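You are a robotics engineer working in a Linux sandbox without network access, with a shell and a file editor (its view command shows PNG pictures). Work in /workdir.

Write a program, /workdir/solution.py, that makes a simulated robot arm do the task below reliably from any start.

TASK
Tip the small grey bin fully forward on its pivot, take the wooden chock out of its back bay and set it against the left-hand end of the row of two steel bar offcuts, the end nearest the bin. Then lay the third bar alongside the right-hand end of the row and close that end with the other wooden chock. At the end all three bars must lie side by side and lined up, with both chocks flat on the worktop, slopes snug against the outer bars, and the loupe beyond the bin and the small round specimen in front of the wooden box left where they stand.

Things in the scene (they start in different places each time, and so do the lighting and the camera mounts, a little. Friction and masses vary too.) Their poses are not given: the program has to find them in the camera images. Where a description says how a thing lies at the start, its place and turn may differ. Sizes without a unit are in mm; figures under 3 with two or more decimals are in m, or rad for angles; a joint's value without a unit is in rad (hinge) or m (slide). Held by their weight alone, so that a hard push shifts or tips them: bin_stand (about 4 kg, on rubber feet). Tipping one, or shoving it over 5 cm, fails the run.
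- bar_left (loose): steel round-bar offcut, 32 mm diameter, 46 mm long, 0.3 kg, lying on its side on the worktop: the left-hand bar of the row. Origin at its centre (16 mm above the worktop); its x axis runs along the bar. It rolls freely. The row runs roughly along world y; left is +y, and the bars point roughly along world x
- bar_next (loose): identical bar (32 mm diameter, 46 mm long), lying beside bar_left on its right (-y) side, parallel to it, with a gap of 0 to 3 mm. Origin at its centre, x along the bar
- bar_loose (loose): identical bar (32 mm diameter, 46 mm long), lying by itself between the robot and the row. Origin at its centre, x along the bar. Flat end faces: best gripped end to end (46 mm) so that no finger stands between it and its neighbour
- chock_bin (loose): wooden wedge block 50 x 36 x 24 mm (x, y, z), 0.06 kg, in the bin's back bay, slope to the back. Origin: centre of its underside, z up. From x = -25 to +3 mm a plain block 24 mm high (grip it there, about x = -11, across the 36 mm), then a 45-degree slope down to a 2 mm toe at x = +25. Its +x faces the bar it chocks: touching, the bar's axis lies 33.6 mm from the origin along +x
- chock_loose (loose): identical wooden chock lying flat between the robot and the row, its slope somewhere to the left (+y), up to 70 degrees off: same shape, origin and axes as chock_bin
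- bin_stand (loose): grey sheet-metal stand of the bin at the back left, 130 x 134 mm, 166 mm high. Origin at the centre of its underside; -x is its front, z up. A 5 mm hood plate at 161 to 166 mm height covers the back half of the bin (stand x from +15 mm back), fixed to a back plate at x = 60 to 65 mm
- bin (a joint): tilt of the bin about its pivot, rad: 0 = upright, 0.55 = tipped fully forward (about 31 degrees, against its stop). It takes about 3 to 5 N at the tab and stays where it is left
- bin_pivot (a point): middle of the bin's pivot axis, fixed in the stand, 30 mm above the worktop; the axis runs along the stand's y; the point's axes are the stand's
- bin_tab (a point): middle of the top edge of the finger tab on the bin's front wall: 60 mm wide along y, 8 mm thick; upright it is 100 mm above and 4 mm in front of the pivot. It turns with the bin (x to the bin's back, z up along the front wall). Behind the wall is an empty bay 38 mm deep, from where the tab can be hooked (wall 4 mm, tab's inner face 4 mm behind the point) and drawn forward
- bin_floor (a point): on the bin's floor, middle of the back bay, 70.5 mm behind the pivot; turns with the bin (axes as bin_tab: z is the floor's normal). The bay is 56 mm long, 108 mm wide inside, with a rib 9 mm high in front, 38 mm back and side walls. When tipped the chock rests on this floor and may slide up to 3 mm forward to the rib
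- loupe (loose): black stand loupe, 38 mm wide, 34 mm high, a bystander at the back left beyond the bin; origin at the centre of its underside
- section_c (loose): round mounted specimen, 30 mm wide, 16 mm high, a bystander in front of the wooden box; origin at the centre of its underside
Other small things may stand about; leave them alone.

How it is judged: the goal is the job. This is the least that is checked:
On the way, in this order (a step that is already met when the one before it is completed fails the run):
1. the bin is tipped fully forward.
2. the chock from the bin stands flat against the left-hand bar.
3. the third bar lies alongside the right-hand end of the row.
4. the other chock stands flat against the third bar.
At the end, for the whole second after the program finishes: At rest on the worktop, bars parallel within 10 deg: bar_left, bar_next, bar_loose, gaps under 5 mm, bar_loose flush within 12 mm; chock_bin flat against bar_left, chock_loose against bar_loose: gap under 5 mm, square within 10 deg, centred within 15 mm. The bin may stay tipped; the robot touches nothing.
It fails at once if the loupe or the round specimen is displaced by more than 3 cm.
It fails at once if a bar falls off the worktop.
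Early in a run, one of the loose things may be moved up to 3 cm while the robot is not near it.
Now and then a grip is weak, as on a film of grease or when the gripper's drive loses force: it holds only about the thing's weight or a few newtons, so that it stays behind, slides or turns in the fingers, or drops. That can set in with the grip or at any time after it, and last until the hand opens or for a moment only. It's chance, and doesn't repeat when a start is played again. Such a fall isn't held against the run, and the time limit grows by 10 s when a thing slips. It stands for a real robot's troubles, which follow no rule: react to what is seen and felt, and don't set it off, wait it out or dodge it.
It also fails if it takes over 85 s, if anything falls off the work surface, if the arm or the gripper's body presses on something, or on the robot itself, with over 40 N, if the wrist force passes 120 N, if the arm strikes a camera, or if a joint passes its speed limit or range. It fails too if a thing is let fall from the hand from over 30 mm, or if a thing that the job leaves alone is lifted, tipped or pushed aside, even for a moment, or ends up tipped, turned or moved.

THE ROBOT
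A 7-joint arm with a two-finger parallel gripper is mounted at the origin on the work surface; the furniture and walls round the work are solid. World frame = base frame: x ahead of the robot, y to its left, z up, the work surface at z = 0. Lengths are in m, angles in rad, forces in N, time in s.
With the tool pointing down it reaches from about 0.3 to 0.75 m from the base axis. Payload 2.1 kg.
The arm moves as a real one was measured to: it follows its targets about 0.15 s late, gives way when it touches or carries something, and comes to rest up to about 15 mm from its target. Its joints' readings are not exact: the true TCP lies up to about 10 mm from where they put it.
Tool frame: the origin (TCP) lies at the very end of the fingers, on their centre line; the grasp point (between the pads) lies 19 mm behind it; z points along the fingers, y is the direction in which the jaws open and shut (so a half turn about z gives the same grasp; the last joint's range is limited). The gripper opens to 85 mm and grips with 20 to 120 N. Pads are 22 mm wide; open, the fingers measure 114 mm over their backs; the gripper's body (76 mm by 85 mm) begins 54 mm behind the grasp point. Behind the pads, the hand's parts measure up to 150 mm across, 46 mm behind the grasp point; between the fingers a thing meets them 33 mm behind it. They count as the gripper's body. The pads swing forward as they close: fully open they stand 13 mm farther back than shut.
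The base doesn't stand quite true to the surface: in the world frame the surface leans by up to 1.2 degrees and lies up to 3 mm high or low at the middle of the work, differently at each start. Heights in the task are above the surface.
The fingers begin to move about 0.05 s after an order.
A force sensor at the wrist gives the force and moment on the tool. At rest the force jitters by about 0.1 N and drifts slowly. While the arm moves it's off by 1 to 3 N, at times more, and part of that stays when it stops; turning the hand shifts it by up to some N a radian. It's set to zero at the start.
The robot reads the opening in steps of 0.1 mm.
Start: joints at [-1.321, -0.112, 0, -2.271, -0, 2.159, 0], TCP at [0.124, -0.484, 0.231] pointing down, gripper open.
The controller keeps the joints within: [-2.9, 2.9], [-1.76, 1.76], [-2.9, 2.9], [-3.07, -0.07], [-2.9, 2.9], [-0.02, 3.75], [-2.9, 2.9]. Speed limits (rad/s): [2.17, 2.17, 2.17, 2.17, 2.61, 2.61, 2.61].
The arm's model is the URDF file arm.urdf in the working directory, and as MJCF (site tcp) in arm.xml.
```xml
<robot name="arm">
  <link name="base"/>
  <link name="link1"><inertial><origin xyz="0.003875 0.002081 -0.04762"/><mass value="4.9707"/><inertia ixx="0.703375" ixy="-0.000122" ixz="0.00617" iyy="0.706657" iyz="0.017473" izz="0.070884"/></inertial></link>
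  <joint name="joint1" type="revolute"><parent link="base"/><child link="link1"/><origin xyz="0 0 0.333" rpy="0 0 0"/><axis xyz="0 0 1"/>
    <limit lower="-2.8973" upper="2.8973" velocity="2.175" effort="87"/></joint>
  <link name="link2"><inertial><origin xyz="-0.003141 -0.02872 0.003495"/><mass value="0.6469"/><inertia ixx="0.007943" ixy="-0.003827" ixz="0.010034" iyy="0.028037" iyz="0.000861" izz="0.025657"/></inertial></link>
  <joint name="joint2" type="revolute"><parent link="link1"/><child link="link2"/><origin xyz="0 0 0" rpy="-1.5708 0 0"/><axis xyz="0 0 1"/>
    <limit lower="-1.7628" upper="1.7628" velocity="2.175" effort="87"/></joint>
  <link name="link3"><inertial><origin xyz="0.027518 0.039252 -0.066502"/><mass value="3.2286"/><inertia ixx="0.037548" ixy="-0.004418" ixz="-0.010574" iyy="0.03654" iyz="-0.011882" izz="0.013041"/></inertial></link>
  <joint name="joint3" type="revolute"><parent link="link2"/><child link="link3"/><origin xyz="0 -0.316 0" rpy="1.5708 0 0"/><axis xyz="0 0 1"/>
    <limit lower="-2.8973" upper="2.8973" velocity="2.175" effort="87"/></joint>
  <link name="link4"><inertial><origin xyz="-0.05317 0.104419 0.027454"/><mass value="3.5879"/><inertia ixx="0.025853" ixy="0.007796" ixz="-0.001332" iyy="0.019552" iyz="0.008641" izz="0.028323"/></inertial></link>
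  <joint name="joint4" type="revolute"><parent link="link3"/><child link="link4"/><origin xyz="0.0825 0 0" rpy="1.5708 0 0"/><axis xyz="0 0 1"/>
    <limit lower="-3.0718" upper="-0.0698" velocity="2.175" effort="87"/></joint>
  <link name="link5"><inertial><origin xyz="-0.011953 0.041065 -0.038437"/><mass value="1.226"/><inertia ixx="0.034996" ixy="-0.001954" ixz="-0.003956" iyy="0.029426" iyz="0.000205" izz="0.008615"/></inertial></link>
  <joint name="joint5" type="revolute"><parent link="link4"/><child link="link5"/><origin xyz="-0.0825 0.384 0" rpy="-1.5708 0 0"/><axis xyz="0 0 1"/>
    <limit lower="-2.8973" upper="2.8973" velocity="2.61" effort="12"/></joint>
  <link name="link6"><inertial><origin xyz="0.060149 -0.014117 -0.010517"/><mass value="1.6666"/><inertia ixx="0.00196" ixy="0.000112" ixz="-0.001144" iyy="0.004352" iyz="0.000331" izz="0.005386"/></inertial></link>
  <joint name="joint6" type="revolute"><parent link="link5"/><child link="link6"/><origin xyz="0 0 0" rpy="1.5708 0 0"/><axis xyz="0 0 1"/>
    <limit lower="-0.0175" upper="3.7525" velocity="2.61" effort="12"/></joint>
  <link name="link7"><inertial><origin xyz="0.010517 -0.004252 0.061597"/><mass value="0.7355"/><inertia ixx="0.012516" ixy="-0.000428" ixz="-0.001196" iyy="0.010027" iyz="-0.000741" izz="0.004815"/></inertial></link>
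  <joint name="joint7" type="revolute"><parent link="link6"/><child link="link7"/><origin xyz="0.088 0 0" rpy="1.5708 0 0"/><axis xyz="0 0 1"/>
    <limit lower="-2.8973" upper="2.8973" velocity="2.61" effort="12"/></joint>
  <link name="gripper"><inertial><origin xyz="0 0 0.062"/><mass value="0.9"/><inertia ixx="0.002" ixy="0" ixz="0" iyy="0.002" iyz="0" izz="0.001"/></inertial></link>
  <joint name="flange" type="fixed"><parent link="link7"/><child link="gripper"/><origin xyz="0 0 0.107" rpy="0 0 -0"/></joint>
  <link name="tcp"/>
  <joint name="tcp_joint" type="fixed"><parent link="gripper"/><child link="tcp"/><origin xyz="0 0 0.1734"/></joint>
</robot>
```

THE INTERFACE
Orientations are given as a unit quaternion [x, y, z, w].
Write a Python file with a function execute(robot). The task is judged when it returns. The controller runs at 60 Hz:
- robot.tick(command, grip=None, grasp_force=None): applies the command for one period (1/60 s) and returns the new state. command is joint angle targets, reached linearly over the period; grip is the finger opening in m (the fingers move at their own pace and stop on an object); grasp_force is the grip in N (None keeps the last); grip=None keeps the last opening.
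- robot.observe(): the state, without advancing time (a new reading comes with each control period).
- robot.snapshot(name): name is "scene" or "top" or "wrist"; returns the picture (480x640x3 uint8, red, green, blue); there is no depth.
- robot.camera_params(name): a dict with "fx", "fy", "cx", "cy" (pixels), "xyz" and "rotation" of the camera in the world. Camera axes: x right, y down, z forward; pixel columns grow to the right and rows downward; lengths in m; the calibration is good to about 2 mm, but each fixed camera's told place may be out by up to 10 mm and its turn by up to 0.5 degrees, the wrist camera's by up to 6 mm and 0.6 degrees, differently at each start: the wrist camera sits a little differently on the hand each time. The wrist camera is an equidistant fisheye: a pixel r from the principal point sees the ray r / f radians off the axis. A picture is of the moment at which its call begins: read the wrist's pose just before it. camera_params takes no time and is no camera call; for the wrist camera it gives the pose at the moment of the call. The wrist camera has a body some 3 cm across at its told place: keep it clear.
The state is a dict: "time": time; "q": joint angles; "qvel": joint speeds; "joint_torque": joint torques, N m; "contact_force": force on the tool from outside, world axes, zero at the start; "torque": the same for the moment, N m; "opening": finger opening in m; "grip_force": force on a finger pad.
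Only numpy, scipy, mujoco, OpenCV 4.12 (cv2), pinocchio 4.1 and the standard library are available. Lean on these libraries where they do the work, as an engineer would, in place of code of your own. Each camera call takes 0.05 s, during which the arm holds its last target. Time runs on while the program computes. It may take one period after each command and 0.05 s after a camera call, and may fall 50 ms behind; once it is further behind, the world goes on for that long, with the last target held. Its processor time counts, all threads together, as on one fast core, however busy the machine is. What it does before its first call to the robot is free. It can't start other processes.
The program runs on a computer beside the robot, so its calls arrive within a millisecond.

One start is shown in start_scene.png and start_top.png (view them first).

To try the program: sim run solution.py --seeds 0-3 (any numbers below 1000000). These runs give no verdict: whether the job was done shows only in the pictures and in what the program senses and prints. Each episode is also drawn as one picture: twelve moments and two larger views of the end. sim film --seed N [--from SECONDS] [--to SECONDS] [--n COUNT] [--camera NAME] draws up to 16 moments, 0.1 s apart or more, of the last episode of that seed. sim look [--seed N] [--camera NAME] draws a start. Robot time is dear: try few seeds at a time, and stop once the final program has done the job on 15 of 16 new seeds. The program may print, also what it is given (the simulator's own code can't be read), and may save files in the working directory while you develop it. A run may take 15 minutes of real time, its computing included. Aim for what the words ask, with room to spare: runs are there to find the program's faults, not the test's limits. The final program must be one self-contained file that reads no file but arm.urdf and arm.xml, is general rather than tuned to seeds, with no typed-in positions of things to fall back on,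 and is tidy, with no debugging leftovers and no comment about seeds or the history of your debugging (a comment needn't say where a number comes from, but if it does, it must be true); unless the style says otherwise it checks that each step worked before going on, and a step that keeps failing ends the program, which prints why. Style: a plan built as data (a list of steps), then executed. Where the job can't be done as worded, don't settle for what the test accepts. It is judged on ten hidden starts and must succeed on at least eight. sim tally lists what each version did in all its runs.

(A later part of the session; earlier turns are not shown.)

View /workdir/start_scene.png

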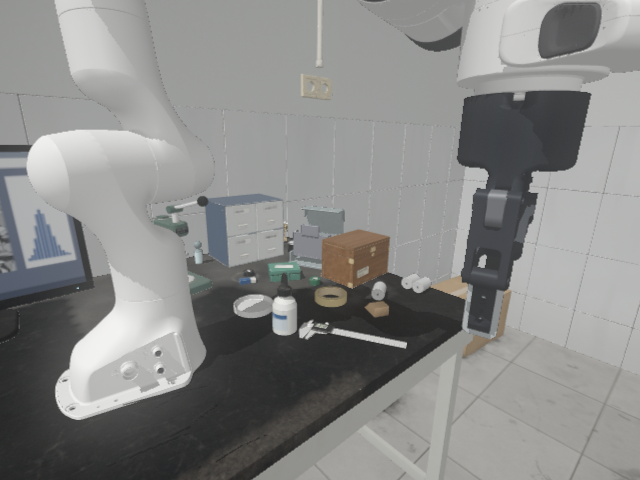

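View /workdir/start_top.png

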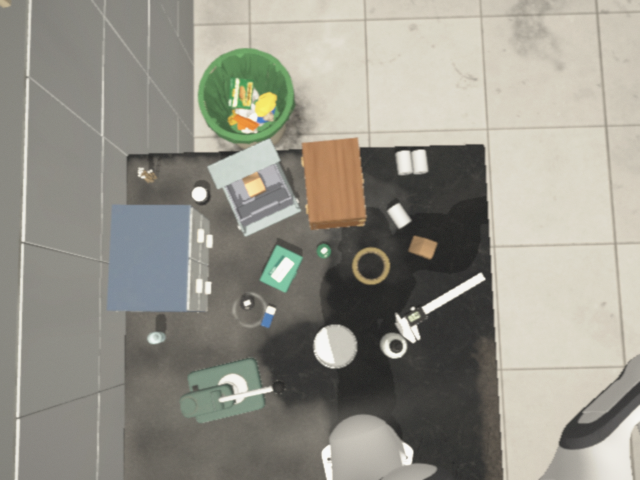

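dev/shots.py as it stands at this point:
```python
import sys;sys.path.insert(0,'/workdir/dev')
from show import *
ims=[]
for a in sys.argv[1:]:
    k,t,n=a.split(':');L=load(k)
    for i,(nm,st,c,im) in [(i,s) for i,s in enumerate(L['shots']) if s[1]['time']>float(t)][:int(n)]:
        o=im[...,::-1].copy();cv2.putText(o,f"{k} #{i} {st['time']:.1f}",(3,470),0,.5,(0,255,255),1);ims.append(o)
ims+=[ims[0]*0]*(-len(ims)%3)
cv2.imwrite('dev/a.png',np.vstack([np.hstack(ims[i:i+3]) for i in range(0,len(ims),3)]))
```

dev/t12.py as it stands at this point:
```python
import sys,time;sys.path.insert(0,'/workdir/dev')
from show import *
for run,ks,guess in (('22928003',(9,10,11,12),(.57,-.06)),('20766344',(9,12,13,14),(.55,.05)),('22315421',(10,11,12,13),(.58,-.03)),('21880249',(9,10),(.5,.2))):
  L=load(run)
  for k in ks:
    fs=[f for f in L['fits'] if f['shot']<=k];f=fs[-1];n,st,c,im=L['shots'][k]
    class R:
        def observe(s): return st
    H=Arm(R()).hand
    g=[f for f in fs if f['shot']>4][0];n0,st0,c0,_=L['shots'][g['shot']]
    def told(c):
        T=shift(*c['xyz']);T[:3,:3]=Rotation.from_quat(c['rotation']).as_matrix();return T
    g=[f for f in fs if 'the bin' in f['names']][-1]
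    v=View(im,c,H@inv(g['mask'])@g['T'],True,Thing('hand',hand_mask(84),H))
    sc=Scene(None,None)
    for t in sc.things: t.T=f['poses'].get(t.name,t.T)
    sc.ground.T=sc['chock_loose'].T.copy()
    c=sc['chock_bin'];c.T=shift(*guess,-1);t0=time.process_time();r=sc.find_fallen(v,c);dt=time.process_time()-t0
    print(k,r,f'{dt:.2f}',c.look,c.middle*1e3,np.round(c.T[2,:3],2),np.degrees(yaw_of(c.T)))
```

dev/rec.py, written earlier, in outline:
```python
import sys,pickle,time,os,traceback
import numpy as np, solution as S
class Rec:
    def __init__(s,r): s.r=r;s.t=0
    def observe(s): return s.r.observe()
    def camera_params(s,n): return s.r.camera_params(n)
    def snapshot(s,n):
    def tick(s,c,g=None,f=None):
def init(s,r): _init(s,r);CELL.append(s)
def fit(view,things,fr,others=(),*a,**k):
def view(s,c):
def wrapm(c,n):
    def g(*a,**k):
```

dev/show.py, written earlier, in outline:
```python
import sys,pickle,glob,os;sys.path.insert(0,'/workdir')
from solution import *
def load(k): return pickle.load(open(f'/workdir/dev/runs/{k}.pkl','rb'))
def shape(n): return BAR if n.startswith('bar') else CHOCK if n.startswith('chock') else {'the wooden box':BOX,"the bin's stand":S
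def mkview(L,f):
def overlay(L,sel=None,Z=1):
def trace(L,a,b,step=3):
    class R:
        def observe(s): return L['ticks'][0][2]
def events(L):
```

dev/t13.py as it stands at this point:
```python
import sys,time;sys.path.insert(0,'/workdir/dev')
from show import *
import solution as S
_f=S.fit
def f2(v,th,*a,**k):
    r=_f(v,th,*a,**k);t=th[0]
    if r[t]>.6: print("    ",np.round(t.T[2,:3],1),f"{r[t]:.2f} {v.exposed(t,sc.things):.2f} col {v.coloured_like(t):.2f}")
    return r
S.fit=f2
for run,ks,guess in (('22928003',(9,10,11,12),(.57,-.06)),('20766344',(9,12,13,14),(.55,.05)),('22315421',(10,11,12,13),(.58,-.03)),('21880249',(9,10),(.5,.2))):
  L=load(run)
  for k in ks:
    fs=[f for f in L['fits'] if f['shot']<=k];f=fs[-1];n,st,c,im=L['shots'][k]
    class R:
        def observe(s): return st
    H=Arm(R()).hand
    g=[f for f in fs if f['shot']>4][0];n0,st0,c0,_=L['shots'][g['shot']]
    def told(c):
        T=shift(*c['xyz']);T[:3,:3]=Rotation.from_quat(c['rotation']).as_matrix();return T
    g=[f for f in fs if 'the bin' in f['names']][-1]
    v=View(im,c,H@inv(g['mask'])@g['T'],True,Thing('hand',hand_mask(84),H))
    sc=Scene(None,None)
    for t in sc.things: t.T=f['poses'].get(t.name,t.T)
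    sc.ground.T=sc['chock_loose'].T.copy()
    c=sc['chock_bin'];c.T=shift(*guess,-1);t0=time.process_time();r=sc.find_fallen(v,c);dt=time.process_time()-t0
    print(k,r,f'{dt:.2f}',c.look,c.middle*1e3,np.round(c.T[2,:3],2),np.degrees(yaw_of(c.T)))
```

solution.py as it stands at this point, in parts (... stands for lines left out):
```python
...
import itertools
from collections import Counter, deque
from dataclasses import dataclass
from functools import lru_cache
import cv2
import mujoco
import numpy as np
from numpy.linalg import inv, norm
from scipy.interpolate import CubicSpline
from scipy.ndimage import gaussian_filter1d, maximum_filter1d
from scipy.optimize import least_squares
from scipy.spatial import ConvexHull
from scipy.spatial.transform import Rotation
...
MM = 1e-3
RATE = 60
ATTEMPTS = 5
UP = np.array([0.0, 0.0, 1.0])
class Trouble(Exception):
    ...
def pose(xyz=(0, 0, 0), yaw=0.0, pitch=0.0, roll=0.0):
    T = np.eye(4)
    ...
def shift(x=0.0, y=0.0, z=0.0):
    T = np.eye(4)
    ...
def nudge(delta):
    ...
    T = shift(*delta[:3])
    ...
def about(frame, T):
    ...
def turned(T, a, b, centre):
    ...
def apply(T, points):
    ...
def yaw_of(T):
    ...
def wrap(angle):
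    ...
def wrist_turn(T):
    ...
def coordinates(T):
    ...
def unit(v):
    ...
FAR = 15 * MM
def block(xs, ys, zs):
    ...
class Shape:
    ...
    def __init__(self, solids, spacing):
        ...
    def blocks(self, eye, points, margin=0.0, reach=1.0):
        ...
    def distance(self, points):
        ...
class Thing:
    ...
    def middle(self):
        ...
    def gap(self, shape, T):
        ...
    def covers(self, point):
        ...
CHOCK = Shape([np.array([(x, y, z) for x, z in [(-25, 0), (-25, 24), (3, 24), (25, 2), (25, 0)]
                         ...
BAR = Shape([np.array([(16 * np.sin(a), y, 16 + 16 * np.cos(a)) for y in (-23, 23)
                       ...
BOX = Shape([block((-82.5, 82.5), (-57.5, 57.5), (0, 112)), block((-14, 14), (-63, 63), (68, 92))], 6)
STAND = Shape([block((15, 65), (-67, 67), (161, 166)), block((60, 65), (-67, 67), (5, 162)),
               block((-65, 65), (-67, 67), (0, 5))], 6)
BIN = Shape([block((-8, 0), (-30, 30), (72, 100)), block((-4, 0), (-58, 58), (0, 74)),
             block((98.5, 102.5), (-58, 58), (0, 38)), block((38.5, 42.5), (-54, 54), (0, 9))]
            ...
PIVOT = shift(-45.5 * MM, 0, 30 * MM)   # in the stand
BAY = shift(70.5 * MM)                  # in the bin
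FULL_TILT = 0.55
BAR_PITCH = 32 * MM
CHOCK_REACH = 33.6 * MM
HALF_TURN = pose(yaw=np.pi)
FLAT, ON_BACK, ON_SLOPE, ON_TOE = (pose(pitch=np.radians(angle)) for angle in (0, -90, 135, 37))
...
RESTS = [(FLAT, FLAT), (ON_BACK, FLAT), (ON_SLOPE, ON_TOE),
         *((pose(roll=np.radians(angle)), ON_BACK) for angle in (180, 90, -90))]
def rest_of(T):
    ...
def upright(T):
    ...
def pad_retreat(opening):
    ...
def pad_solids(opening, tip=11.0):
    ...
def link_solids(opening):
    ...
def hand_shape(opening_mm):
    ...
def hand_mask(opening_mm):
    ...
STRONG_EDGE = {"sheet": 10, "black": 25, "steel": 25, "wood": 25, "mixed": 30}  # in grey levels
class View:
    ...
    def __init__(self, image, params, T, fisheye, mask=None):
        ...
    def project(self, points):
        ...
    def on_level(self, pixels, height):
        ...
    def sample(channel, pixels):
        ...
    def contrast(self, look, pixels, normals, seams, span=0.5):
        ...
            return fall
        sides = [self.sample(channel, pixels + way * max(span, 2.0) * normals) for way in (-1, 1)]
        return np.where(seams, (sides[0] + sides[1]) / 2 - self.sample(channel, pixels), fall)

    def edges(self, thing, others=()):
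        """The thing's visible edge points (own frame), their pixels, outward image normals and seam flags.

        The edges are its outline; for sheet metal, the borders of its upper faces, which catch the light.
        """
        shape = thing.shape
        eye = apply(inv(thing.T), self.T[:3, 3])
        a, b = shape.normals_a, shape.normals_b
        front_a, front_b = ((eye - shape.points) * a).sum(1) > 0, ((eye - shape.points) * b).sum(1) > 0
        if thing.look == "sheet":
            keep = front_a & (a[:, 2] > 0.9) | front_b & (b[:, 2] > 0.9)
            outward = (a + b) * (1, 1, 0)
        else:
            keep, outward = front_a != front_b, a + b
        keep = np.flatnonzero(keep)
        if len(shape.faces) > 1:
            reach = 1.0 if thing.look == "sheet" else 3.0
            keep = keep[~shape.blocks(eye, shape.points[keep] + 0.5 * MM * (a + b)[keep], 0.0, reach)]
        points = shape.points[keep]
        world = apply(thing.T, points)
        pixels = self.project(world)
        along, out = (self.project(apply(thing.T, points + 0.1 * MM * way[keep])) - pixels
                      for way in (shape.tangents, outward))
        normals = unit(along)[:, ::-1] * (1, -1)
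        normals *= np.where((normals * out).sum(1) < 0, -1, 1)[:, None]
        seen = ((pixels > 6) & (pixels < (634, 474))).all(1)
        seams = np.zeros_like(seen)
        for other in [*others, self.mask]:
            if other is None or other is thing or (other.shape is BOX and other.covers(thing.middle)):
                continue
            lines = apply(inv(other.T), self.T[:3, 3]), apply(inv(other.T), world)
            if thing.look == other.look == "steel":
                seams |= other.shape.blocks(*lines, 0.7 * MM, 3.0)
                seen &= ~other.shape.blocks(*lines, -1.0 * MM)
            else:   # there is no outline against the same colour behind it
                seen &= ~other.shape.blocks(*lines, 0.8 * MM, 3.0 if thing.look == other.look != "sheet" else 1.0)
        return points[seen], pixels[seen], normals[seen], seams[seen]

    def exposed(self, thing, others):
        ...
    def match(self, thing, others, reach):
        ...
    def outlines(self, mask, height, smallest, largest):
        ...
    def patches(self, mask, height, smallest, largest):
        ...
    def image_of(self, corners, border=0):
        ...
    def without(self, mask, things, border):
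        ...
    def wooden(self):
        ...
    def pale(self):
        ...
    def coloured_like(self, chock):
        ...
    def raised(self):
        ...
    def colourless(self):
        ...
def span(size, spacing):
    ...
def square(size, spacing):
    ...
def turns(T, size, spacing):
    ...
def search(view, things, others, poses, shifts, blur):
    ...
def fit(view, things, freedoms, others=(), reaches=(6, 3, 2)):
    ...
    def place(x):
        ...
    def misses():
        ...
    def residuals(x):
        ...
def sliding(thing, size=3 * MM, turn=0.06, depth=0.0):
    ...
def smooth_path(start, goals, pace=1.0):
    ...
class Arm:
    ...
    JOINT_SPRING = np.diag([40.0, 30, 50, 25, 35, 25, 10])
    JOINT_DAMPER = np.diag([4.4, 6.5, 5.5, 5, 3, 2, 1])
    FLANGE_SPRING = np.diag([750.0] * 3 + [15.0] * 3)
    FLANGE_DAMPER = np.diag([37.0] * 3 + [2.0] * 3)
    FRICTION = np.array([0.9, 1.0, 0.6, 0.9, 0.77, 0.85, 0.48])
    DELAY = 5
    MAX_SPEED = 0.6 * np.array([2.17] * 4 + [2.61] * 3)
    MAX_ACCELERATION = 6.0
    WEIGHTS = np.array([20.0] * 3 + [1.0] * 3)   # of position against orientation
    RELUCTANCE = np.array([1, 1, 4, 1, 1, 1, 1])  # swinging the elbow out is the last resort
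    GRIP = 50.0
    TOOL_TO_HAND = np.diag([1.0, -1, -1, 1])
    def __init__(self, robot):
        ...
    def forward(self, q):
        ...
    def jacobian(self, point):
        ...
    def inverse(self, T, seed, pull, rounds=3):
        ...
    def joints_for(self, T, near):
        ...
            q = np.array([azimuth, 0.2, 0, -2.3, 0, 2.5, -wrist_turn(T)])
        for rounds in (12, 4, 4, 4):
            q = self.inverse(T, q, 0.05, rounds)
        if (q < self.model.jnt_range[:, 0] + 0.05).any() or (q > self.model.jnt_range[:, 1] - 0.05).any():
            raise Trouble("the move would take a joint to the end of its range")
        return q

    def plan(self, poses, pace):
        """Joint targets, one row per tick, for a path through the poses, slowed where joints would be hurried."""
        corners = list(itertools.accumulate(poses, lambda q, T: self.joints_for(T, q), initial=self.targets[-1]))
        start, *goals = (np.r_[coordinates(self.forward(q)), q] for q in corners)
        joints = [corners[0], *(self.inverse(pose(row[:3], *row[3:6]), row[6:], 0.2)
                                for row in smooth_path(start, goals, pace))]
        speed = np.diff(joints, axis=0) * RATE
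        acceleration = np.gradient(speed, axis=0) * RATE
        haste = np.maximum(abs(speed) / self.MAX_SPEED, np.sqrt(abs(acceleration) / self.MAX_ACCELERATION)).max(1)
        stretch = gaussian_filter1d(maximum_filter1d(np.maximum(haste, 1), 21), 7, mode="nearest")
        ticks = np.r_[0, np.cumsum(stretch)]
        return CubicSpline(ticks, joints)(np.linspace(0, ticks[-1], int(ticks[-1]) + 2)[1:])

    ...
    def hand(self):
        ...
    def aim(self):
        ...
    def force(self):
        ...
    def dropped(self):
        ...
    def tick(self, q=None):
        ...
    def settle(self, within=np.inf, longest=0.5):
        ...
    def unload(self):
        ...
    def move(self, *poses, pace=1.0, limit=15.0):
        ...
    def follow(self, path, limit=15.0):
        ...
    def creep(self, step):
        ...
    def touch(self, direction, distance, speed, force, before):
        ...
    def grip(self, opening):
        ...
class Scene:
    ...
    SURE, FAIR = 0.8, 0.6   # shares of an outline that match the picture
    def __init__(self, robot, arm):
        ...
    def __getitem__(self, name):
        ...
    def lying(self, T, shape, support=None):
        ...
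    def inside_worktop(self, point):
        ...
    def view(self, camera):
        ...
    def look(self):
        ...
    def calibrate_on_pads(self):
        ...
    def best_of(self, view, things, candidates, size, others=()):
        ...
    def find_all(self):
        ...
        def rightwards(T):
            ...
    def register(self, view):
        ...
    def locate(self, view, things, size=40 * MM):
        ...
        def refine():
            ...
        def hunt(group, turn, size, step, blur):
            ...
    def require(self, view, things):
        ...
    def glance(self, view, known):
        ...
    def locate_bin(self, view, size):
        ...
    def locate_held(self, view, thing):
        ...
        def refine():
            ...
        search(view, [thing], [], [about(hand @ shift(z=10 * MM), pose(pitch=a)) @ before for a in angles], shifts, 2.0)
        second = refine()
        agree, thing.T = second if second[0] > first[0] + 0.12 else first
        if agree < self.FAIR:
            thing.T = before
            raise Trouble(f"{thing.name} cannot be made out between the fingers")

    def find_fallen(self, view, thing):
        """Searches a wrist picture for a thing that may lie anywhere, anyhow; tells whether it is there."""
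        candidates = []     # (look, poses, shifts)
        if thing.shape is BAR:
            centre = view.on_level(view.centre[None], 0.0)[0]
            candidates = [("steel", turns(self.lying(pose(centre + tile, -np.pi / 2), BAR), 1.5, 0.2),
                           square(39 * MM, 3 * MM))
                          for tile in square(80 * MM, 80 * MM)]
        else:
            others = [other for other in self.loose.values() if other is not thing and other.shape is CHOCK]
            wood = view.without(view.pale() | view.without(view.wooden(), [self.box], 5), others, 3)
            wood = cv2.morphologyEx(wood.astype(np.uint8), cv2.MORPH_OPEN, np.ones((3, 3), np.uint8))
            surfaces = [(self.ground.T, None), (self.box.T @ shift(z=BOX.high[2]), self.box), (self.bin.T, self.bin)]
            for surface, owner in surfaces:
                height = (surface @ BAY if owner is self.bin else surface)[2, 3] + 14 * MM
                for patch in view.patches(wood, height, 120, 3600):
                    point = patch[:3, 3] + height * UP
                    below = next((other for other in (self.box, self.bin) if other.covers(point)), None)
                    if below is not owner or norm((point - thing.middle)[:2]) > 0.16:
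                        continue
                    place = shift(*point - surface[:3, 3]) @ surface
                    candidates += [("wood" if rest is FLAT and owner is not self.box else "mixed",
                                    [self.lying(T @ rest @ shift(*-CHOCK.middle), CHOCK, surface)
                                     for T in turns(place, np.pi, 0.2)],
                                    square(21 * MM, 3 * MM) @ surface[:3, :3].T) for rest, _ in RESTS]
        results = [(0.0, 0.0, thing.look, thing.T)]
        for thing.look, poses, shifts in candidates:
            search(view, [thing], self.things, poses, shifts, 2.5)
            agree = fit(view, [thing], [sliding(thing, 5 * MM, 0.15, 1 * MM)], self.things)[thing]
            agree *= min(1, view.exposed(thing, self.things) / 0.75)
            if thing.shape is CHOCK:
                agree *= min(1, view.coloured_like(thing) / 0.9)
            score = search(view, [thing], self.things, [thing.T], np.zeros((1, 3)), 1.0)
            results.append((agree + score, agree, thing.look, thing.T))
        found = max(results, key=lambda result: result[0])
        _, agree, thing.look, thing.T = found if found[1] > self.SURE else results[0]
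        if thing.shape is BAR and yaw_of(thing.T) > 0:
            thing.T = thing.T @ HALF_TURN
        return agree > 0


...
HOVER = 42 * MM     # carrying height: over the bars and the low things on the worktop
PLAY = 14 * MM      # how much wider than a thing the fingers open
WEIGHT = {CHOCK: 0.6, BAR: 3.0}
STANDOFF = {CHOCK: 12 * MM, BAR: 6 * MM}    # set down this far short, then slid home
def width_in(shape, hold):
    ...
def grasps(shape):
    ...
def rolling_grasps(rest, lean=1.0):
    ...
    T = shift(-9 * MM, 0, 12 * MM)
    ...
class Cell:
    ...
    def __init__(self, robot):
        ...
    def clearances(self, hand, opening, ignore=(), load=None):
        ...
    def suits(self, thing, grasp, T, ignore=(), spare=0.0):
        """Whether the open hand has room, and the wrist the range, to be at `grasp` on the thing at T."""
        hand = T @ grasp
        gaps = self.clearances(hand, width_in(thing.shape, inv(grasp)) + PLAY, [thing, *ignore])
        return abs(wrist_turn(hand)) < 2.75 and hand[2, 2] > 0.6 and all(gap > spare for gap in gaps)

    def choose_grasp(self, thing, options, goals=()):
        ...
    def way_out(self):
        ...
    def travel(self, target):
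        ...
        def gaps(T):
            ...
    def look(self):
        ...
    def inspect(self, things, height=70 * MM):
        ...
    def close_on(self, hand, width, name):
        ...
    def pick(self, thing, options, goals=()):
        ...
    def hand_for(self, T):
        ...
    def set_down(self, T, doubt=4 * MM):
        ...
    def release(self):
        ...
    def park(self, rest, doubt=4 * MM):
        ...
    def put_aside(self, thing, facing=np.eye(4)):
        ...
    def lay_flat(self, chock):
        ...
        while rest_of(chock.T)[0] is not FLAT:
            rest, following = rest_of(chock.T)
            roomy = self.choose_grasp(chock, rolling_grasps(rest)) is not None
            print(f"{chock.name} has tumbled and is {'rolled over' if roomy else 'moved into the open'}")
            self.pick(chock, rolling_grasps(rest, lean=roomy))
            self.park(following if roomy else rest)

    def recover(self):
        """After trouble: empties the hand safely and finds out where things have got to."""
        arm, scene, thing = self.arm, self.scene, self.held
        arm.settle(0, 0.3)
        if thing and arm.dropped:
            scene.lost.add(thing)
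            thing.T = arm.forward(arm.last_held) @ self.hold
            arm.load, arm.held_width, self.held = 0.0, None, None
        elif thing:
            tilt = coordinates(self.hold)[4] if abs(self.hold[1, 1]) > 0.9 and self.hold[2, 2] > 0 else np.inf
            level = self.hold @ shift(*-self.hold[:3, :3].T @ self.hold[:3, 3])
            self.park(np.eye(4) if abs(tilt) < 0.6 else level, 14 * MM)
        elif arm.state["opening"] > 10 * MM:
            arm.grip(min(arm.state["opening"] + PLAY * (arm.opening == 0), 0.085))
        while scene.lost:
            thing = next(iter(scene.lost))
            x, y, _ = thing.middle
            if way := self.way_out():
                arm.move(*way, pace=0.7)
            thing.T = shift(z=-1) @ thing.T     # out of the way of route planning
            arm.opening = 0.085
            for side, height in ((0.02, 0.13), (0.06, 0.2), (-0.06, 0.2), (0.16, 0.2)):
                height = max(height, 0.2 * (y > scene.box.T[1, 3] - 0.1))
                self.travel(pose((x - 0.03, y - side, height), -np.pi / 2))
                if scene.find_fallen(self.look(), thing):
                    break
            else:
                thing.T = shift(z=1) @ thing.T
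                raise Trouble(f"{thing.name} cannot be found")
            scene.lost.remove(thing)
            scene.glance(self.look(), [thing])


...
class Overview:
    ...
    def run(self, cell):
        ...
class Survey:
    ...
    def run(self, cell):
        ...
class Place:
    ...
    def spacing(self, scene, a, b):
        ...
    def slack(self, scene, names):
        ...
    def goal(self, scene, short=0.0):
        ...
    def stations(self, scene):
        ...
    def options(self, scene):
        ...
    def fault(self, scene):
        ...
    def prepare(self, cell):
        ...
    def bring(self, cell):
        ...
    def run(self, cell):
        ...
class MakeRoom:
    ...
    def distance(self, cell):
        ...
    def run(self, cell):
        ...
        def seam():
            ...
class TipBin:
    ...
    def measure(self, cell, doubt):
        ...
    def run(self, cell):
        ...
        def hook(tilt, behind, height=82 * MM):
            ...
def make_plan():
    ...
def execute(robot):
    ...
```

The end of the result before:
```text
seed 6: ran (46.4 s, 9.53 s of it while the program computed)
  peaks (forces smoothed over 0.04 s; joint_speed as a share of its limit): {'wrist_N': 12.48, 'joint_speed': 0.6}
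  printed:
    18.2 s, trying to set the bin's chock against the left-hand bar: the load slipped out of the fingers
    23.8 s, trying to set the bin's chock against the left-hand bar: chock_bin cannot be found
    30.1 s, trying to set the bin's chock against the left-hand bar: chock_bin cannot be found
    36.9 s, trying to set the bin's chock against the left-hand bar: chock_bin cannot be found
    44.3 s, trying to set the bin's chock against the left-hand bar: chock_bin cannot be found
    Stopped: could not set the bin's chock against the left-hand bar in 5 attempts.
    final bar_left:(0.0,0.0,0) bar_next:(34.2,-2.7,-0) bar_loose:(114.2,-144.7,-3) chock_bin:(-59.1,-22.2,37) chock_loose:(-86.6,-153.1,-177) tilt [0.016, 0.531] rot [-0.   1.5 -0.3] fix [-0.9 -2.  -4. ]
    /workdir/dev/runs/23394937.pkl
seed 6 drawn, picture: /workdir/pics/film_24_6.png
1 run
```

```bash
cd /workdir && python3 dev/shots.py 23394937:18:4 23145814:18:2; sed -i "s/^for run,ks,guess in (/for run,ks,guess in (('23394937',(9,10,11,12),(.57,-.06)),/" dev/t13.py; python3 dev/t13.py 2>/dev/null| head -20
```

View /workdir/dev/a.png

```text
9 False 1.13 wood [ 570.  -60. -988.] [0. 0. 1.] 0.0
     [-0. -0. -1.] 0.72 1.00 col 0.69
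10 False 1.30 wood [ 570.  -60. -988.] [0. 0. 1.] 0.0
     [-0.  0.  1.] 0.73 0.28 col 0.95
11 False 1.25 wood [ 570.  -60. -988.] [0. 0. 1.] 0.0
     [-0. -0.  1.] 0.62 0.98 col 0.64
     [ 1. -0. -0.] 0.62 1.00 col 0.81
     [-0.7  0.  -0.7] 0.69 1.00 col 0.42
     [-0. -0. -1.] 0.70 1.00 col 0.62
     [ 0.  1. -0.] 0.63 1.00 col 0.80
     [-0.  0.  1.] 0.72 0.47 col 0.79
     [ 1. -0.  0.] 0.65 1.00 col 0.67
     [-0.7 -0.  -0.7] 0.72 0.68 col 0.44
     [-0.  0. -1.] 0.88 0.45 col 0.17
     [-0.  1.  0.] 0.65 0.61 col 0.80
     [ 0. -1. -0.] 0.64 1.00 col 0.28
12 False 2.37 wood [ 570.  -60. -988.] [0. 0. 1.] 0.0
9 False 1.47 wood [ 570.  -60. -988.] [0. 0. 1.] 0.0
     [ 0. -0. -1.] 0.89 1.00 col 0.98
10 True 1.28 mixed [594.  -60.   11.5] [ 0. -0. -1.] 57.87342878792936
```

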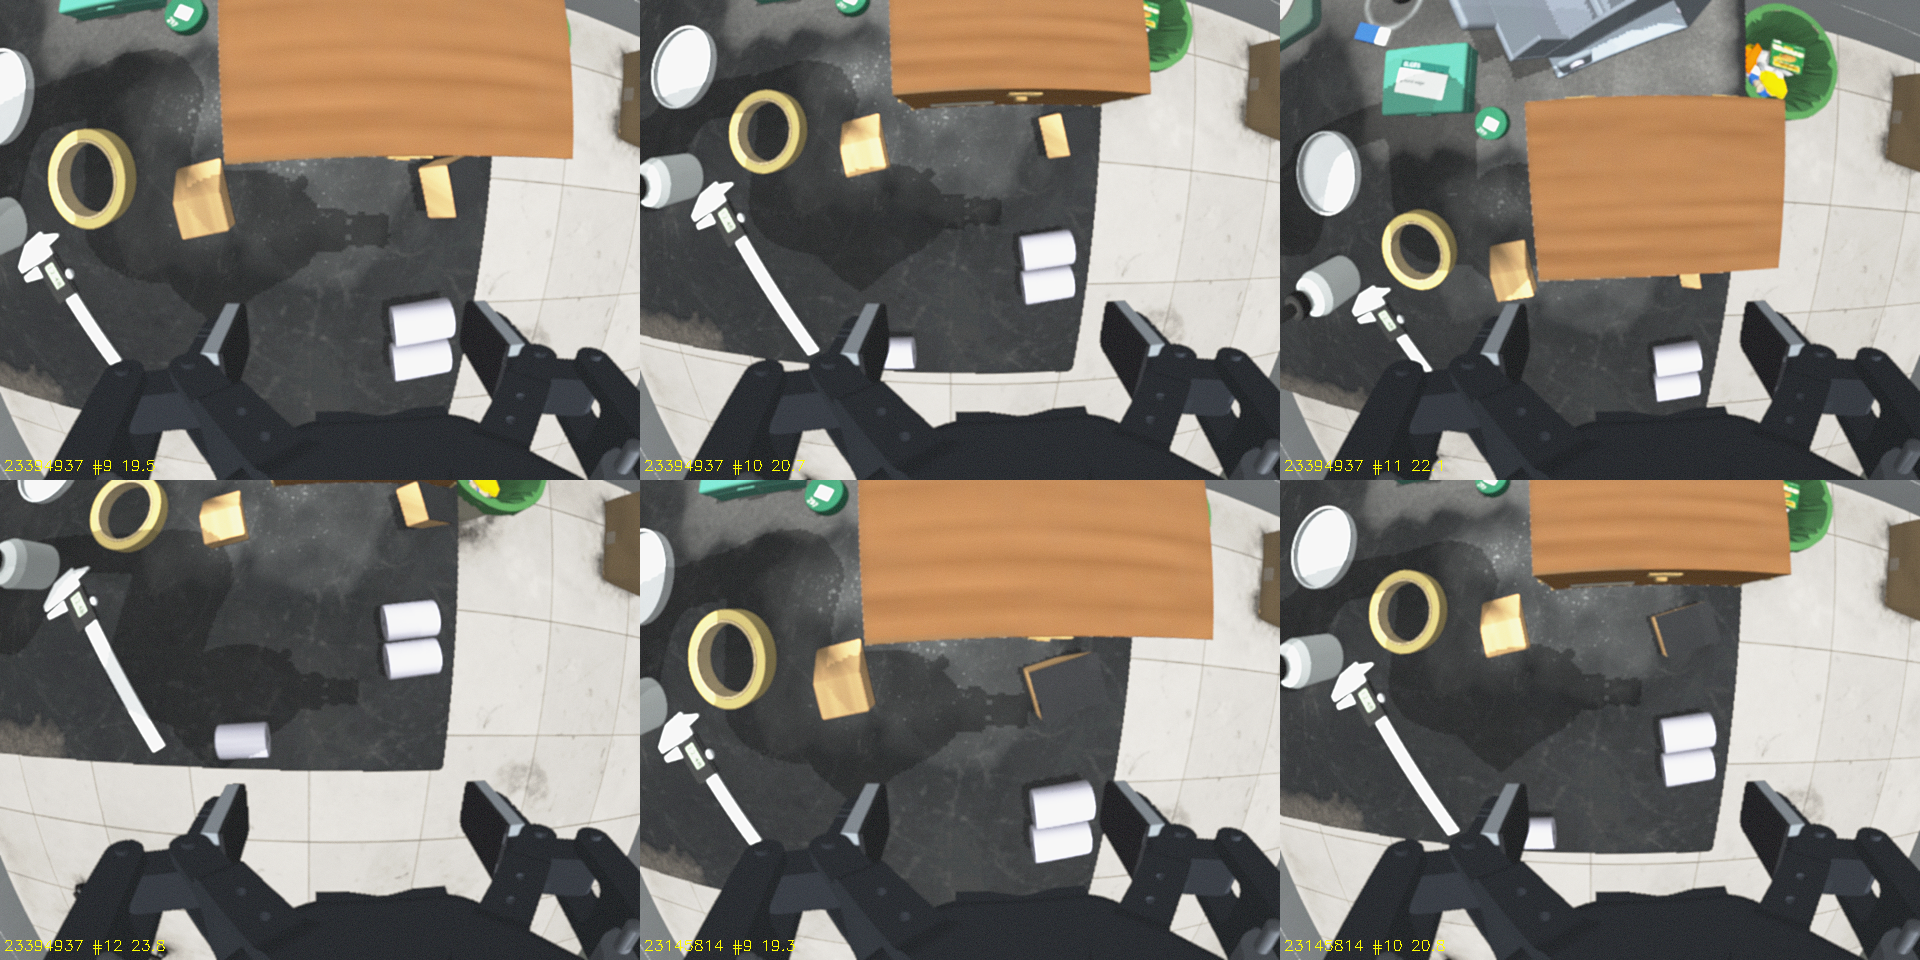

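```bash
cd /workdir && python3 - <<'E'
s=open('solution.py').read()
def rep(a,b,n=1):
    global s
    assert s.count(a)==n,(s.count(a),a)
    s=s.replace(a,b)
rep('''            keep, outward = front_a != front_b, a + b
''','''            keep, outward = front_a != front_b, a + b
            if thing.look == "mixed":
                keep |= front_a & (a[:, 2] < -0.9) | front_b & (b[:, 2] < -0.9)
''')
rep('''        The edges are its outline; for sheet metal, the borders of its upper faces, which catch the light.
''','''        The edges are its outline, and the border of a chock's black underside where that shows; for sheet
        metal, the borders of its upper faces, which catch the light.
''')
rep('''travel(pose((x - 0.03, y - side''','''travel(pose((x, y - side''')
open('solution.py','w').write(s)
E
sed -i "s/^for run,ks,guess in (/for run,ks,guess in (('23394937',(9,10,11,12),(.57,-.06)),('23145814',(9,10,11,12),(.57,-.06)),('22857026',(9,),(.54,-.09)),/" dev/t12.py; python3 dev/t12.py | cut -c1-75
```

```text
9 False 1.18 wood [ 570.  -60. -988.] [0. 0. 1.] 0.0
10 False 1.38 wood [ 570.  -60. -988.] [0. 0. 1.] 0.0
11 False 1.15 wood [ 570.  -60. -988.] [0. 0. 1.] 0.0
12 False 2.20 wood [ 570.  -60. -988.] [0. 0. 1.] 0.0
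9 True 1.08 mixed [599.2 -45.2  11.8] [-0. -0. -1.] 18.4053654915766
10 False 1.12 wood [ 570.  -60. -988.] [0. 0. 1.] 0.0
11 False 0.01 wood [ 570.  -60. -988.] [0. 0. 1.] 0.0
12 True 2.10 mixed [600.6 -45.6  11.4] [-0. -0. -1.] 19.012912562662972
9 True 1.43 wood [ 540.1 -110.4   10.2] [-0. -0.  1.] -151.91976657790704
9 True 1.07 mixed [593.6 -59.8  11.7] [ 0. -0. -1.] 57.88876636222567
10 False 1.23 wood [ 570.  -60. -988.] [0. 0. 1.] 0.0
11 False 1.13 wood [ 570.  -60. -988.] [0. 0. 1.] 0.0
12 True 2.33 mixed [595.  -60.1  11.3] [ 0. -0. -1.] 57.44509121410241
9 True 3.33 mixed [548.9   3.3 123.3] [-0.  0.  1.] -56.05281864080067
12 True 1.19 mixed [549.7   2.4 122.8] [-0.  0.  1.] -55.378666542272406
13 True 2.34 mixed [549.9   2.2 122.8] [-0.  0.  1.] -56.2000073274878
14 True 1.32 mixed [549.6   3.5 123.7] [-0.  0.  1.] -56.43237730751252
10 True 1.30 mixed [522.1 -37.7  10.7] [-0.7 -0.  -0.7] 90.66587364110072
11 True 1.30 mixed [522.1 -37.6  10.8] [-0.7 -0.  -0.7] 90.67414352012126
12 False 2.87 wood [ 580.  -30. -988.] [0. 0. 1.] 0.0
13 True 2.65 mixed [522.1 -38.7  11. ] [-0.7 -0.  -0.7] 91.07753237955538
9 False 1.58 wood [ 500.  200. -988.] [0. 0. 1.] 0.0
10 True 1.24 wood [491.3 208.   59.9] [0.5 0.  0.9] 20.960267247470124
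```

```bash
cd /workdir && sed -i 's/square(21 \* MM, 3 \* MM)/square(30 * MM, 3 * MM)/' solution.py && python3 dev/t12.py | cut -c1-75
```

```text
9 False 1.76 wood [ 570.  -60. -988.] [0. 0. 1.] 0.0
10 False 1.88 wood [ 570.  -60. -988.] [0. 0. 1.] 0.0
11 False 1.93 wood [ 570.  -60. -988.] [0. 0. 1.] 0.0
12 False 3.16 wood [ 570.  -60. -988.] [0. 0. 1.] 0.0
9 False 1.80 wood [ 570.  -60. -988.] [0. 0. 1.] 0.0
10 True 1.91 mixed [600.3 -45.8  11.1] [ 0.  0. -1.] -160.05668431918616
11 False 0.02 wood [ 570.  -60. -988.] [0. 0. 1.] 0.0
12 True 3.79 mixed [600.6 -45.6  11.4] [-0. -0. -1.] 19.012912562662972
9 True 2.02 wood [ 540.1 -110.4   10.2] [-0. -0.  1.] -151.91976657790704
9 False 2.23 wood [ 570.  -60. -988.] [0. 0. 1.] 0.0
10 False 2.08 wood [ 570.  -60. -988.] [0. 0. 1.] 0.0
11 False 1.99 wood [ 570.  -60. -988.] [0. 0. 1.] 0.0
12 True 3.52 mixed [595.  -60.1  11.3] [ 0. -0. -1.] 57.445091346058874
9 True 5.91 mixed [548.9   3.3 123.3] [-0.  0.  1.] -56.052818610565716
12 True 1.73 mixed [549.7   2.4 122.8] [-0.  0.  1.] -55.378666542272406
13 True 3.49 mixed [549.9   2.2 122.8] [-0.  0.  1.] -56.20000751120859
14 True 2.42 mixed [549.6   3.5 123.7] [-0.  0.  1.] -56.43237730751252
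10 True 2.25 mixed [522.1 -37.7  10.7] [-0.7 -0.  -0.7] 90.66587364110072
11 True 2.35 mixed [522.1 -37.6  10.8] [-0.7 -0.  -0.7] 90.6741433221338
12 False 3.68 wood [ 580.  -30. -988.] [0. 0. 1.] 0.0
13 True 3.21 mixed [522.1 -38.7  11. ] [-0.7 -0.  -0.7] 91.07753237955538
9 False 1.82 wood [ 500.  200. -988.] [0. 0. 1.] 0.0
10 True 2.07 wood [491.3 208.   59.9] [0.5 0.  0.9] 20.960267247470124
```

```bash
cd /workdir && sed -i 's/square(30 \* MM, 3 \* MM)/square(21 * MM, 3 * MM)/' solution.py && cat > dev/inj5.py <<'E'
# test harness only: stands the loose chock on its back, then turns it upside down, and lets the program right it
import sys;sys.path.insert(0,'/workdir/dev')
import rec,numpy as np
S=rec.S
class Tumble:
    title='tumble';n=0
    def run(s,cell):
        c=cell.scene['chock_loose']
        if s.n==0:
            s.n=1
            cell.pick(c,S.rolling_grasps(S.ON_BACK));cell.park(S.ON_BACK)
            keep=S.RESTS[:];down=S.pose(roll=np.pi)
            g=S.rolling_grasps(down)
            cell.pick(c,g);cell.park(S.pose(pitch=-np.pi))
            cell.scene.lost.add(c);raise S.Trouble('tumbled on purpose')
        cell.lay_flat(c);cell.pick(c,S.grasps(S.CHOCK));cell.release()
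_p=S.make_plan
S.make_plan=lambda:_p()[:2]+[Tumble()]
execute=rec.execute
E
sim run dev/inj5.py --seeds 1
```

```text
seed 1: ran (9.97 s, 0.61 s of it while the program computed)
  peaks (forces smoothed over 0.04 s; joint_speed as a share of its limit): {'wrist_N': 6.13, 'joint_speed': 0.6}
  printed:
    5.0 s, trying to tumble: the move would take a joint to the end of its range
    Done after 8.7 s.
    final bar_left:(0.0,-0.0,0) bar_next:(34.1,-1.2,-0) bar_loose:(-49.0,-137.2,-31) chock_bin:(-291.6,37.1,102) chock_loose:(96.6,-103.4,-121) tilt [] rot [-0.1  1.4 -0.3] fix [-3.1  4.  -0.3]
    /workdir/dev/runs/23618254.pkl
seed 1 drawn, picture: /workdir/pics/film_25_1.png
1 run
```

```bash
cd /workdir && python3 - <<'E'
s=open('solution.py').read()
def rep(a,b,n=1):
    global s
    assert s.count(a)==n,(s.count(a),a)
    s=s.replace(a,b)
rep('''        return abs(wrist_turn(hand)) < 2.75 and hand[2, 2] > 0.6 and all(gap > spare for gap in gaps)
''','''        return all(gap > spare for gap in gaps) and self.arm.reaches(hand)
''')
rep('''    def plan(self, poses, pace):''','''    def reaches(self, T):
        """Whether the wrist has the range for hand pose T."""
        if abs(wrist_turn(T)) > 2.75 or T[2, 2] < 0.6:
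            return False
        try:
            return T[2, 2] > 0.8 or norm(self.forward(self.joints_for(T, self.targets[-1])) - T) < 0.05
        except Trouble:
            return False

    def plan(self, poses, pace):''')
open('solution.py','w').write(s)
s=open('dev/inj5.py').read()
a=s.index("            cell.pick(c,S.roll");b=s.index("            cell.scene.lost")
s=s[:a]+'''            if cell.choose_grasp(c,S.rolling_grasps(S.ON_BACK)) is None: print('aside');cell.put_aside(c)
            cell.pick(c,S.rolling_grasps(S.ON_BACK));cell.park(S.ON_BACK)
'''+s[b:]
open('dev/inj5.py','w').write(s)
E
cat > dev/t15.py <<'E'
import sys;sys.path.insert(0,'/workdir/dev')
from show import *
class R:
    def observe(s): return dict(q=np.array([0,.2,0,-2.3,0,2.5,0]))
A=Arm(R())
for x in (.36,.45,.55):
  for rest in (FLAT,ON_BACK,pose(roll=np.pi),ON_SLOPE):
    print(x,[''.join('01'[int(A.reaches(pose((x,-.15,.01),yaw)@rest@g))] for g in rolling_grasps(ON_BACK if rest is FLAT else rest)) for yaw in np.arange(12)*np.pi/6])
E
python3 dev/t15.py; sim run dev/inj5.py --seeds 1
```

```text
0.36 ['01', '11', '11', '11', '01', '00', '00', '11', '11', '11', '01', '01']
0.36 ['10', '10', '11', '11', '10', '10', '10', '11', '11', '11', '10', '00']
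0.36 ['10', '10', '11', '11', '10', '00', '00', '10', '11', '11', '10', '10']
0.36 ['10', '11', '11', '10', '10', '00', '10', '10', '11', '11', '10', '10']
0.45 ['01', '11', '11', '11', '11', '00', '00', '11', '11', '11', '11', '01']
0.45 ['00', '11', '11', '11', '11', '10', '10', '11', '11', '11', '11', '00']
0.45 ['10', '11', '11', '11', '11', '00', '00', '11', '11', '11', '11', '10']
0.45 ['10', '11', '11', '11', '10', '00', '00', '11', '11', '11', '11', '10']
0.55 ['01', '11', '11', '11', '11', '00', '00', '11', '11', '11', '11', '01']
0.55 ['00', '11', '11', '11', '11', '10', '10', '11', '11', '11', '11', '00']
0.55 ['10', '11', '11', '11', '11', '00', '00', '11', '11', '11', '11', '10']
0.55 ['10', '11', '11', '11', '11', '00', '00', '11', '11', '11', '11', '10']
seed 1: ran (46.18 s, 1.37 s of it while the program computed)
  peaks (forces smoothed over 0.04 s; joint_speed as a share of its limit): {'wrist_N': 5.84, 'joint_speed': 0.61}
  printed:
    aside
    chock_loose is put aside first
    23.8 s, trying to tumble: tumbled on purpose
    chock_loose has tumbled and is rolled over
    Done after 44.9 s.
    final bar_left:(0.0,0.0,-0) bar_next:(34.0,-1.1,-0) bar_loose:(-31.7,-147.0,-30) chock_bin:(-291.6,37.2,102) chock_loose:(88.1,-85.3,-1) tilt [] rot [-0.1  1.4 -0.3] fix [-3.1  4.  -0.3]
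    /workdir/dev/runs/23841263.pkl
seed 1 drawn, picture: /workdir/pics/film_26_1.png
1 run
```

```bash
cd /workdir && sim film --seed 1 --from 14 --to 44 --n 12 --camera wrist; python3 dev/show.py 23841263 e | awk -F- '$1>23' | cut -c1-70
```

```text
picture: /workdir/pics/part_0_1.png
23.52-23.77 grip 0.049984 F [ 0.1 -0.3 -0.6] max dF 1.7 gf 0
23.77-24.07 settle  F [ 0.1 -0.1 -1. ] max dF 0.5 gf 0
24.07-24.24 grip 0.049984 F [ 0.1 -0.3 -0.8] max dF 0.4 gf 0
24.24-24.74 follow  F [ 0.5  0.3 -0.2] max dF 2.2 gf 0
24.74-25.66 follow  F [0.  0.1 0.2] max dF 5.5 gf 0
25.66-26.07 settle  F [ 0.4 -0.3  0. ] max dF 0.8 gf 0
26.07-27.05 follow  F [-0.2 -0.5  2. ] max dF 4.7 gf 0
27.05-27.20 settle  F [-0.1 -0.2  0.1] max dF 2.4 gf 0
27.20-27.77 settle  F [-0.3  0.  -0.1] max dF 0.5 gf 0
27.77-28.82 follow  F [ 0.1 -0.5 -2.6] max dF 4.9 gf 0
28.82-28.98 settle  F [ 0.3 -0.  -0.6] max dF 2.5 gf 0
28.98-29.99 follow  F [ 0.1  0.2 -1.3] max dF 1.6 gf 0
29.99-30.14 settle  F [-0.1 -0.3 -0.7] max dF 0.9 gf 0
30.14-30.38 grip 0.03479 F [ 0.2 -0.2 -1. ] max dF 7.2 gf 52
30.38-31.01 follow  F [ 0.  -0.6 -0.6] max dF 2.9 gf 52
31.01-35.78 follow  F [-1.1  0.9  0.3] max dF 4.4 gf 52
35.78-36.72 follow  F [-0.8  0.9 -0.5] max dF 1.9 gf 52
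36.72-36.87 settle  F [-1.   0.8  0.4] max dF 1.2 gf 52
36.87-38.02 touch True F [-1.2  0.6  1.2] max dF 5.3 gf 52
38.02-38.27 grip 0.049984 F [-0.7  1.1  0.8] max dF 1.7 gf 0
38.27-38.80 follow  F [-0.7  0.9  2.2] max dF 2.7 gf 0
38.80-43.08 follow  F [-0.  -0.2  0.2] max dF 3.7 gf 0
43.08-43.23 settle  F [-0.3  0.2  0.1] max dF 0.5 gf 0
43.23-44.25 follow  F [-0.4  0.1 -0.5] max dF 1.5 gf 0
44.25-44.40 settle  F [-0.2  0.2  0.1] max dF 1.1 gf 0
44.40-44.63 grip 0.035074 F [-0.6  0.6 -0.3] max dF 11.8 gf 51
44.63-44.88 grip 0.049984 F [-0.1 -0.   0. ] max dF 7.2 gf 0
```

View /workdir/pics/part_0_1.png

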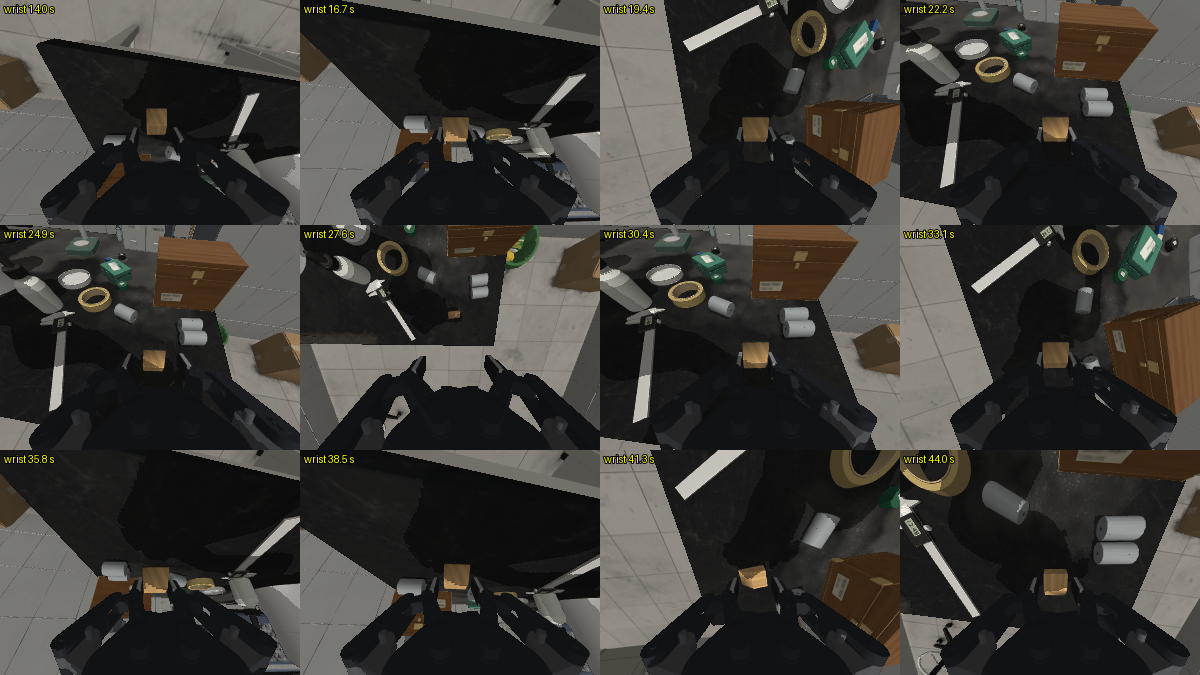

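```bash
cd /workdir && awk 'length>120{print FNR": "length": "$0}' solution.py; python3 -m pyflakes solution.py 2>&1 | head; python3 - <<'E'
import ast,re
s=open('solution.py').read();t=ast.parse(s)
names=[n.name for n in ast.walk(t) if isinstance(n,(ast.FunctionDef,ast.ClassDef))]+[n.id for n in ast.walk(t) if isinstance(n,ast.Name) and isinstance(n.ctx,ast.Store)]+[a.asname or a.name for n in ast.walk(t) if isinstance(n,(ast.Import,ast.ImportFrom)) for a in n.names]
print([n for n in set(names) if len(re.findall(r'\b'+n+r'\b',s))<2])
E
grep -n "def recover" -A32 solution.py; grep -n "def find_fallen" -A45 solution.py; sim run dev/rec.py --seeds 100-103
```

```text
['__getitem__', 'execute']
1204:    def recover(self):
1205-        """After trouble: empties the hand safely and finds out where things have got to."""
1206-        arm, scene, thing = self.arm, self.scene, self.held
1207-        arm.settle(0, 0.3)
1208-        if thing and arm.dropped:
1209-            scene.lost.add(thing)
1210-            thing.T = arm.forward(arm.last_held) @ self.hold
1211-            arm.load, arm.held_width, self.held = 0.0, None, None
1212-        elif thing:
1213-            tilt = coordinates(self.hold)[4] if abs(self.hold[1, 1]) > 0.9 and self.hold[2, 2] > 0 else np.inf
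1214-            level = self.hold @ shift(*-self.hold[:3, :3].T @ self.hold[:3, 3])
1215-            self.park(np.eye(4) if abs(tilt) < 0.6 else level, 14 * MM)
1216-        elif arm.state["opening"] > 10 * MM:
1217-            arm.grip(min(arm.state["opening"] + PLAY * (arm.opening == 0), 0.085))
1218-        while scene.lost:
1219-            thing = next(iter(scene.lost))
1220-            x, y, _ = thing.middle
1221-            if way := self.way_out():
1222-                arm.move(*way, pace=0.7)
1223-            thing.T = shift(z=-1) @ thing.T     # out of the way of route planning
1224-            arm.opening = 0.085
1225-            for side, height in ((0.02, 0.13), (0.06, 0.2), (-0.06, 0.2), (0.16, 0.2)):
1226-                height = max(height, 0.2 * (y > scene.box.T[1, 3] - 0.1))
1227-                self.travel(pose((x, y - side, height), -np.pi / 2))
1228-                if scene.find_fallen(self.look(), thing):
1229-                    break
1230-            else:
1231-                thing.T = shift(z=1) @ thing.T
1232-                raise Trouble(f"{thing.name} cannot be found")
1233-            scene.lost.remove(thing)
1234-            scene.glance(self.look(), [thing])
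1235-
1236-
937:    def find_fallen(self, view, thing):
938-        """Searches a wrist picture for a thing that may lie anywhere, anyhow; tells whether it is there."""
939-        candidates = []     # (look, poses, shifts)
940-        if thing.shape is BAR:
941-            centre = view.on_level(view.centre[None], 0.0)[0]
942-            candidates = [("steel", turns(self.lying(pose(centre + tile, -np.pi / 2), BAR), 1.5, 0.2),
943-                           square(39 * MM, 3 * MM))
944-                          for tile in square(80 * MM, 80 * MM)]
945-        else:
946-            others = [other for other in self.loose.values() if other is not thing and other.shape is CHOCK]
947-            wood = view.without(view.pale() | view.without(view.wooden(), [self.box], 5), others, 3)
948-            wood = cv2.morphologyEx(wood.astype(np.uint8), cv2.MORPH_OPEN, np.ones((3, 3), np.uint8))
949-            surfaces = [(self.ground.T, None), (self.box.T @ shift(z=BOX.high[2]), self.box), (self.bin.T, self.bin)]
950-            for surface, owner in surfaces:
951-                height = (surface @ BAY if owner is self.bin else surface)[2, 3] + 14 * MM
952-                for patch in view.patches(wood, height, 120, 3600):
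953-                    point = patch[:3, 3] + height * UP
954-                    below = next((other for other in (self.box, self.bin) if other.covers(point)), None)
955-                    if below is not owner or norm((point - thing.middle)[:2]) > 0.16:
956-                        continue
957-                    place = shift(*point - surface[:3, 3]) @ surface
958-                    candidates += [("wood" if rest is FLAT and owner is not self.box else "mixed",
959-                                    [self.lying(T @ rest @ shift(*-CHOCK.middle), CHOCK, surface)
960-                                     for T in turns(place, np.pi, 0.2)],
961-                                    square(21 * MM, 3 * MM) @ surface[:3, :3].T) for rest, _ in RESTS]
962-        results = [(0.0, 0.0, thing.look, thing.T)]
963-        for thing.look, poses, shifts in candidates:
964-            search(view, [thing], self.things, poses, shifts, 2.5)
965-            agree = fit(view, [thing], [sliding(thing, 5 * MM, 0.15, 1 * MM)], self.things)[thing]
966-            agree *= min(1, view.exposed(thing, self.things) / 0.75)
967-            if thing.shape is CHOCK:
968-                agree *= min(1, view.coloured_like(thing) / 0.9)
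969-            score = search(view, [thing], self.things, [thing.T], np.zeros((1, 3)), 1.0)
970-            results.append((agree + score, agree, thing.look, thing.T))
971-        found = max(results, key=lambda result: result[0])
972-        _, agree, thing.look, thing.T = found if found[1] > self.SURE else results[0]
973-        if thing.shape is BAR and yaw_of(thing.T) > 0:
974-            thing.T = thing.T @ HALF_TURN
975-        return agree > 0
976-
977-
978-# ------------------------------------------------------------------ handling things
979-
980-HOVER = 42 * MM     # carrying height: over the bars and the low things on the worktop
981-PLAY = 14 * MM      # how much wider than a thing the fingers open
982-WEIGHT = {CHOCK: 0.6, BAR: 3.0}
seed 100: ran (48.62 s, 1.08 s of it while the program computed)
  peaks (forces smoothed over 0.04 s; joint_speed as a share of its limit): {'wrist_N': 12.42, 'joint_speed': 0.6}
  printed:
    Done after 47.3 s.
    final bar_left:(-0.0,0.0,-0) bar_next:(32.0,2.4,-0) bar_loose:(64.7,2.3,0) chock_bin:(-33.9,2.9,0) chock_loose:(98.8,2.6,-180) tilt [0.0, 0.532] rot [-0.7  1.1  0.2] fix [-4.5  0.2 -0.1]
    /workdir/dev/runs/24118345.pkl
seed 101: ran (48.85 s, 1.32 s of it while the program computed)
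  peaks (forces smoothed over 0.04 s; joint_speed as a share of its limit): {'wrist_N': 12.39, 'joint_speed': 0.59}
  printed:
    Done after 47.4 s.
    final bar_left:(0.0,0.0,0) bar_next:(32.0,-1.2,-1) bar_loose:(64.4,-1.9,-0) chock_bin:(-33.6,-0.0,1) chock_loose:(98.6,-2.3,-180) tilt [0.033, 0.56] rot [-0.3  1.5 -0.3] fix [-2.9 -0.6 -1.6]
    /workdir/dev/runs/24117335.pkl
seed 102: ran (47.78 s, 1.24 s of it while the program computed)
  peaks (forces smoothed over 0.04 s; joint_speed as a share of its limit): {'wrist_N': 12.25, 'joint_speed': 0.6}
  printed:
    Done after 46.4 s.
    final bar_left:(-0.0,0.0,-0) bar_next:(31.9,1.0,-0) bar_loose:(64.3,0.6,-0) chock_bin:(-33.9,0.6,0) chock_loose:(98.8,0.6,-180) tilt [0.005, 0.542] rot [-0.7  1.2  0.1] fix [2.  0.6 5.6]
    /workdir/dev/runs/24102787.pkl
seed 103: ran (49.08 s, 1.49 s of it while the program computed)
  peaks (forces smoothed over 0.04 s; joint_speed as a share of its limit): {'wrist_N': 12.23, 'joint_speed': 0.61}
  printed:
    Done after 47.7 s.
    final bar_left:(0.0,0.0,0) bar_next:(32.0,2.0,-1) bar_loose:(64.3,1.7,-0) chock_bin:(-34.0,1.0,0) chock_loose:(98.5,0.9,179) tilt [0.01, 0.549] rot [-0.3  1.5  0.2] fix [-3.1 -2.8  0.8]
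    /workdir/dev/runs/24107476.pkl
seed 100 drawn, picture: /workdir/pics/film_30_100.png
seed 101 drawn, picture: /workdir/pics/film_30_101.png
seed 102 drawn, picture: /workdir/pics/film_30_102.png
seed 103 drawn, picture: /workdir/pics/film_30_103.png
4 run
```

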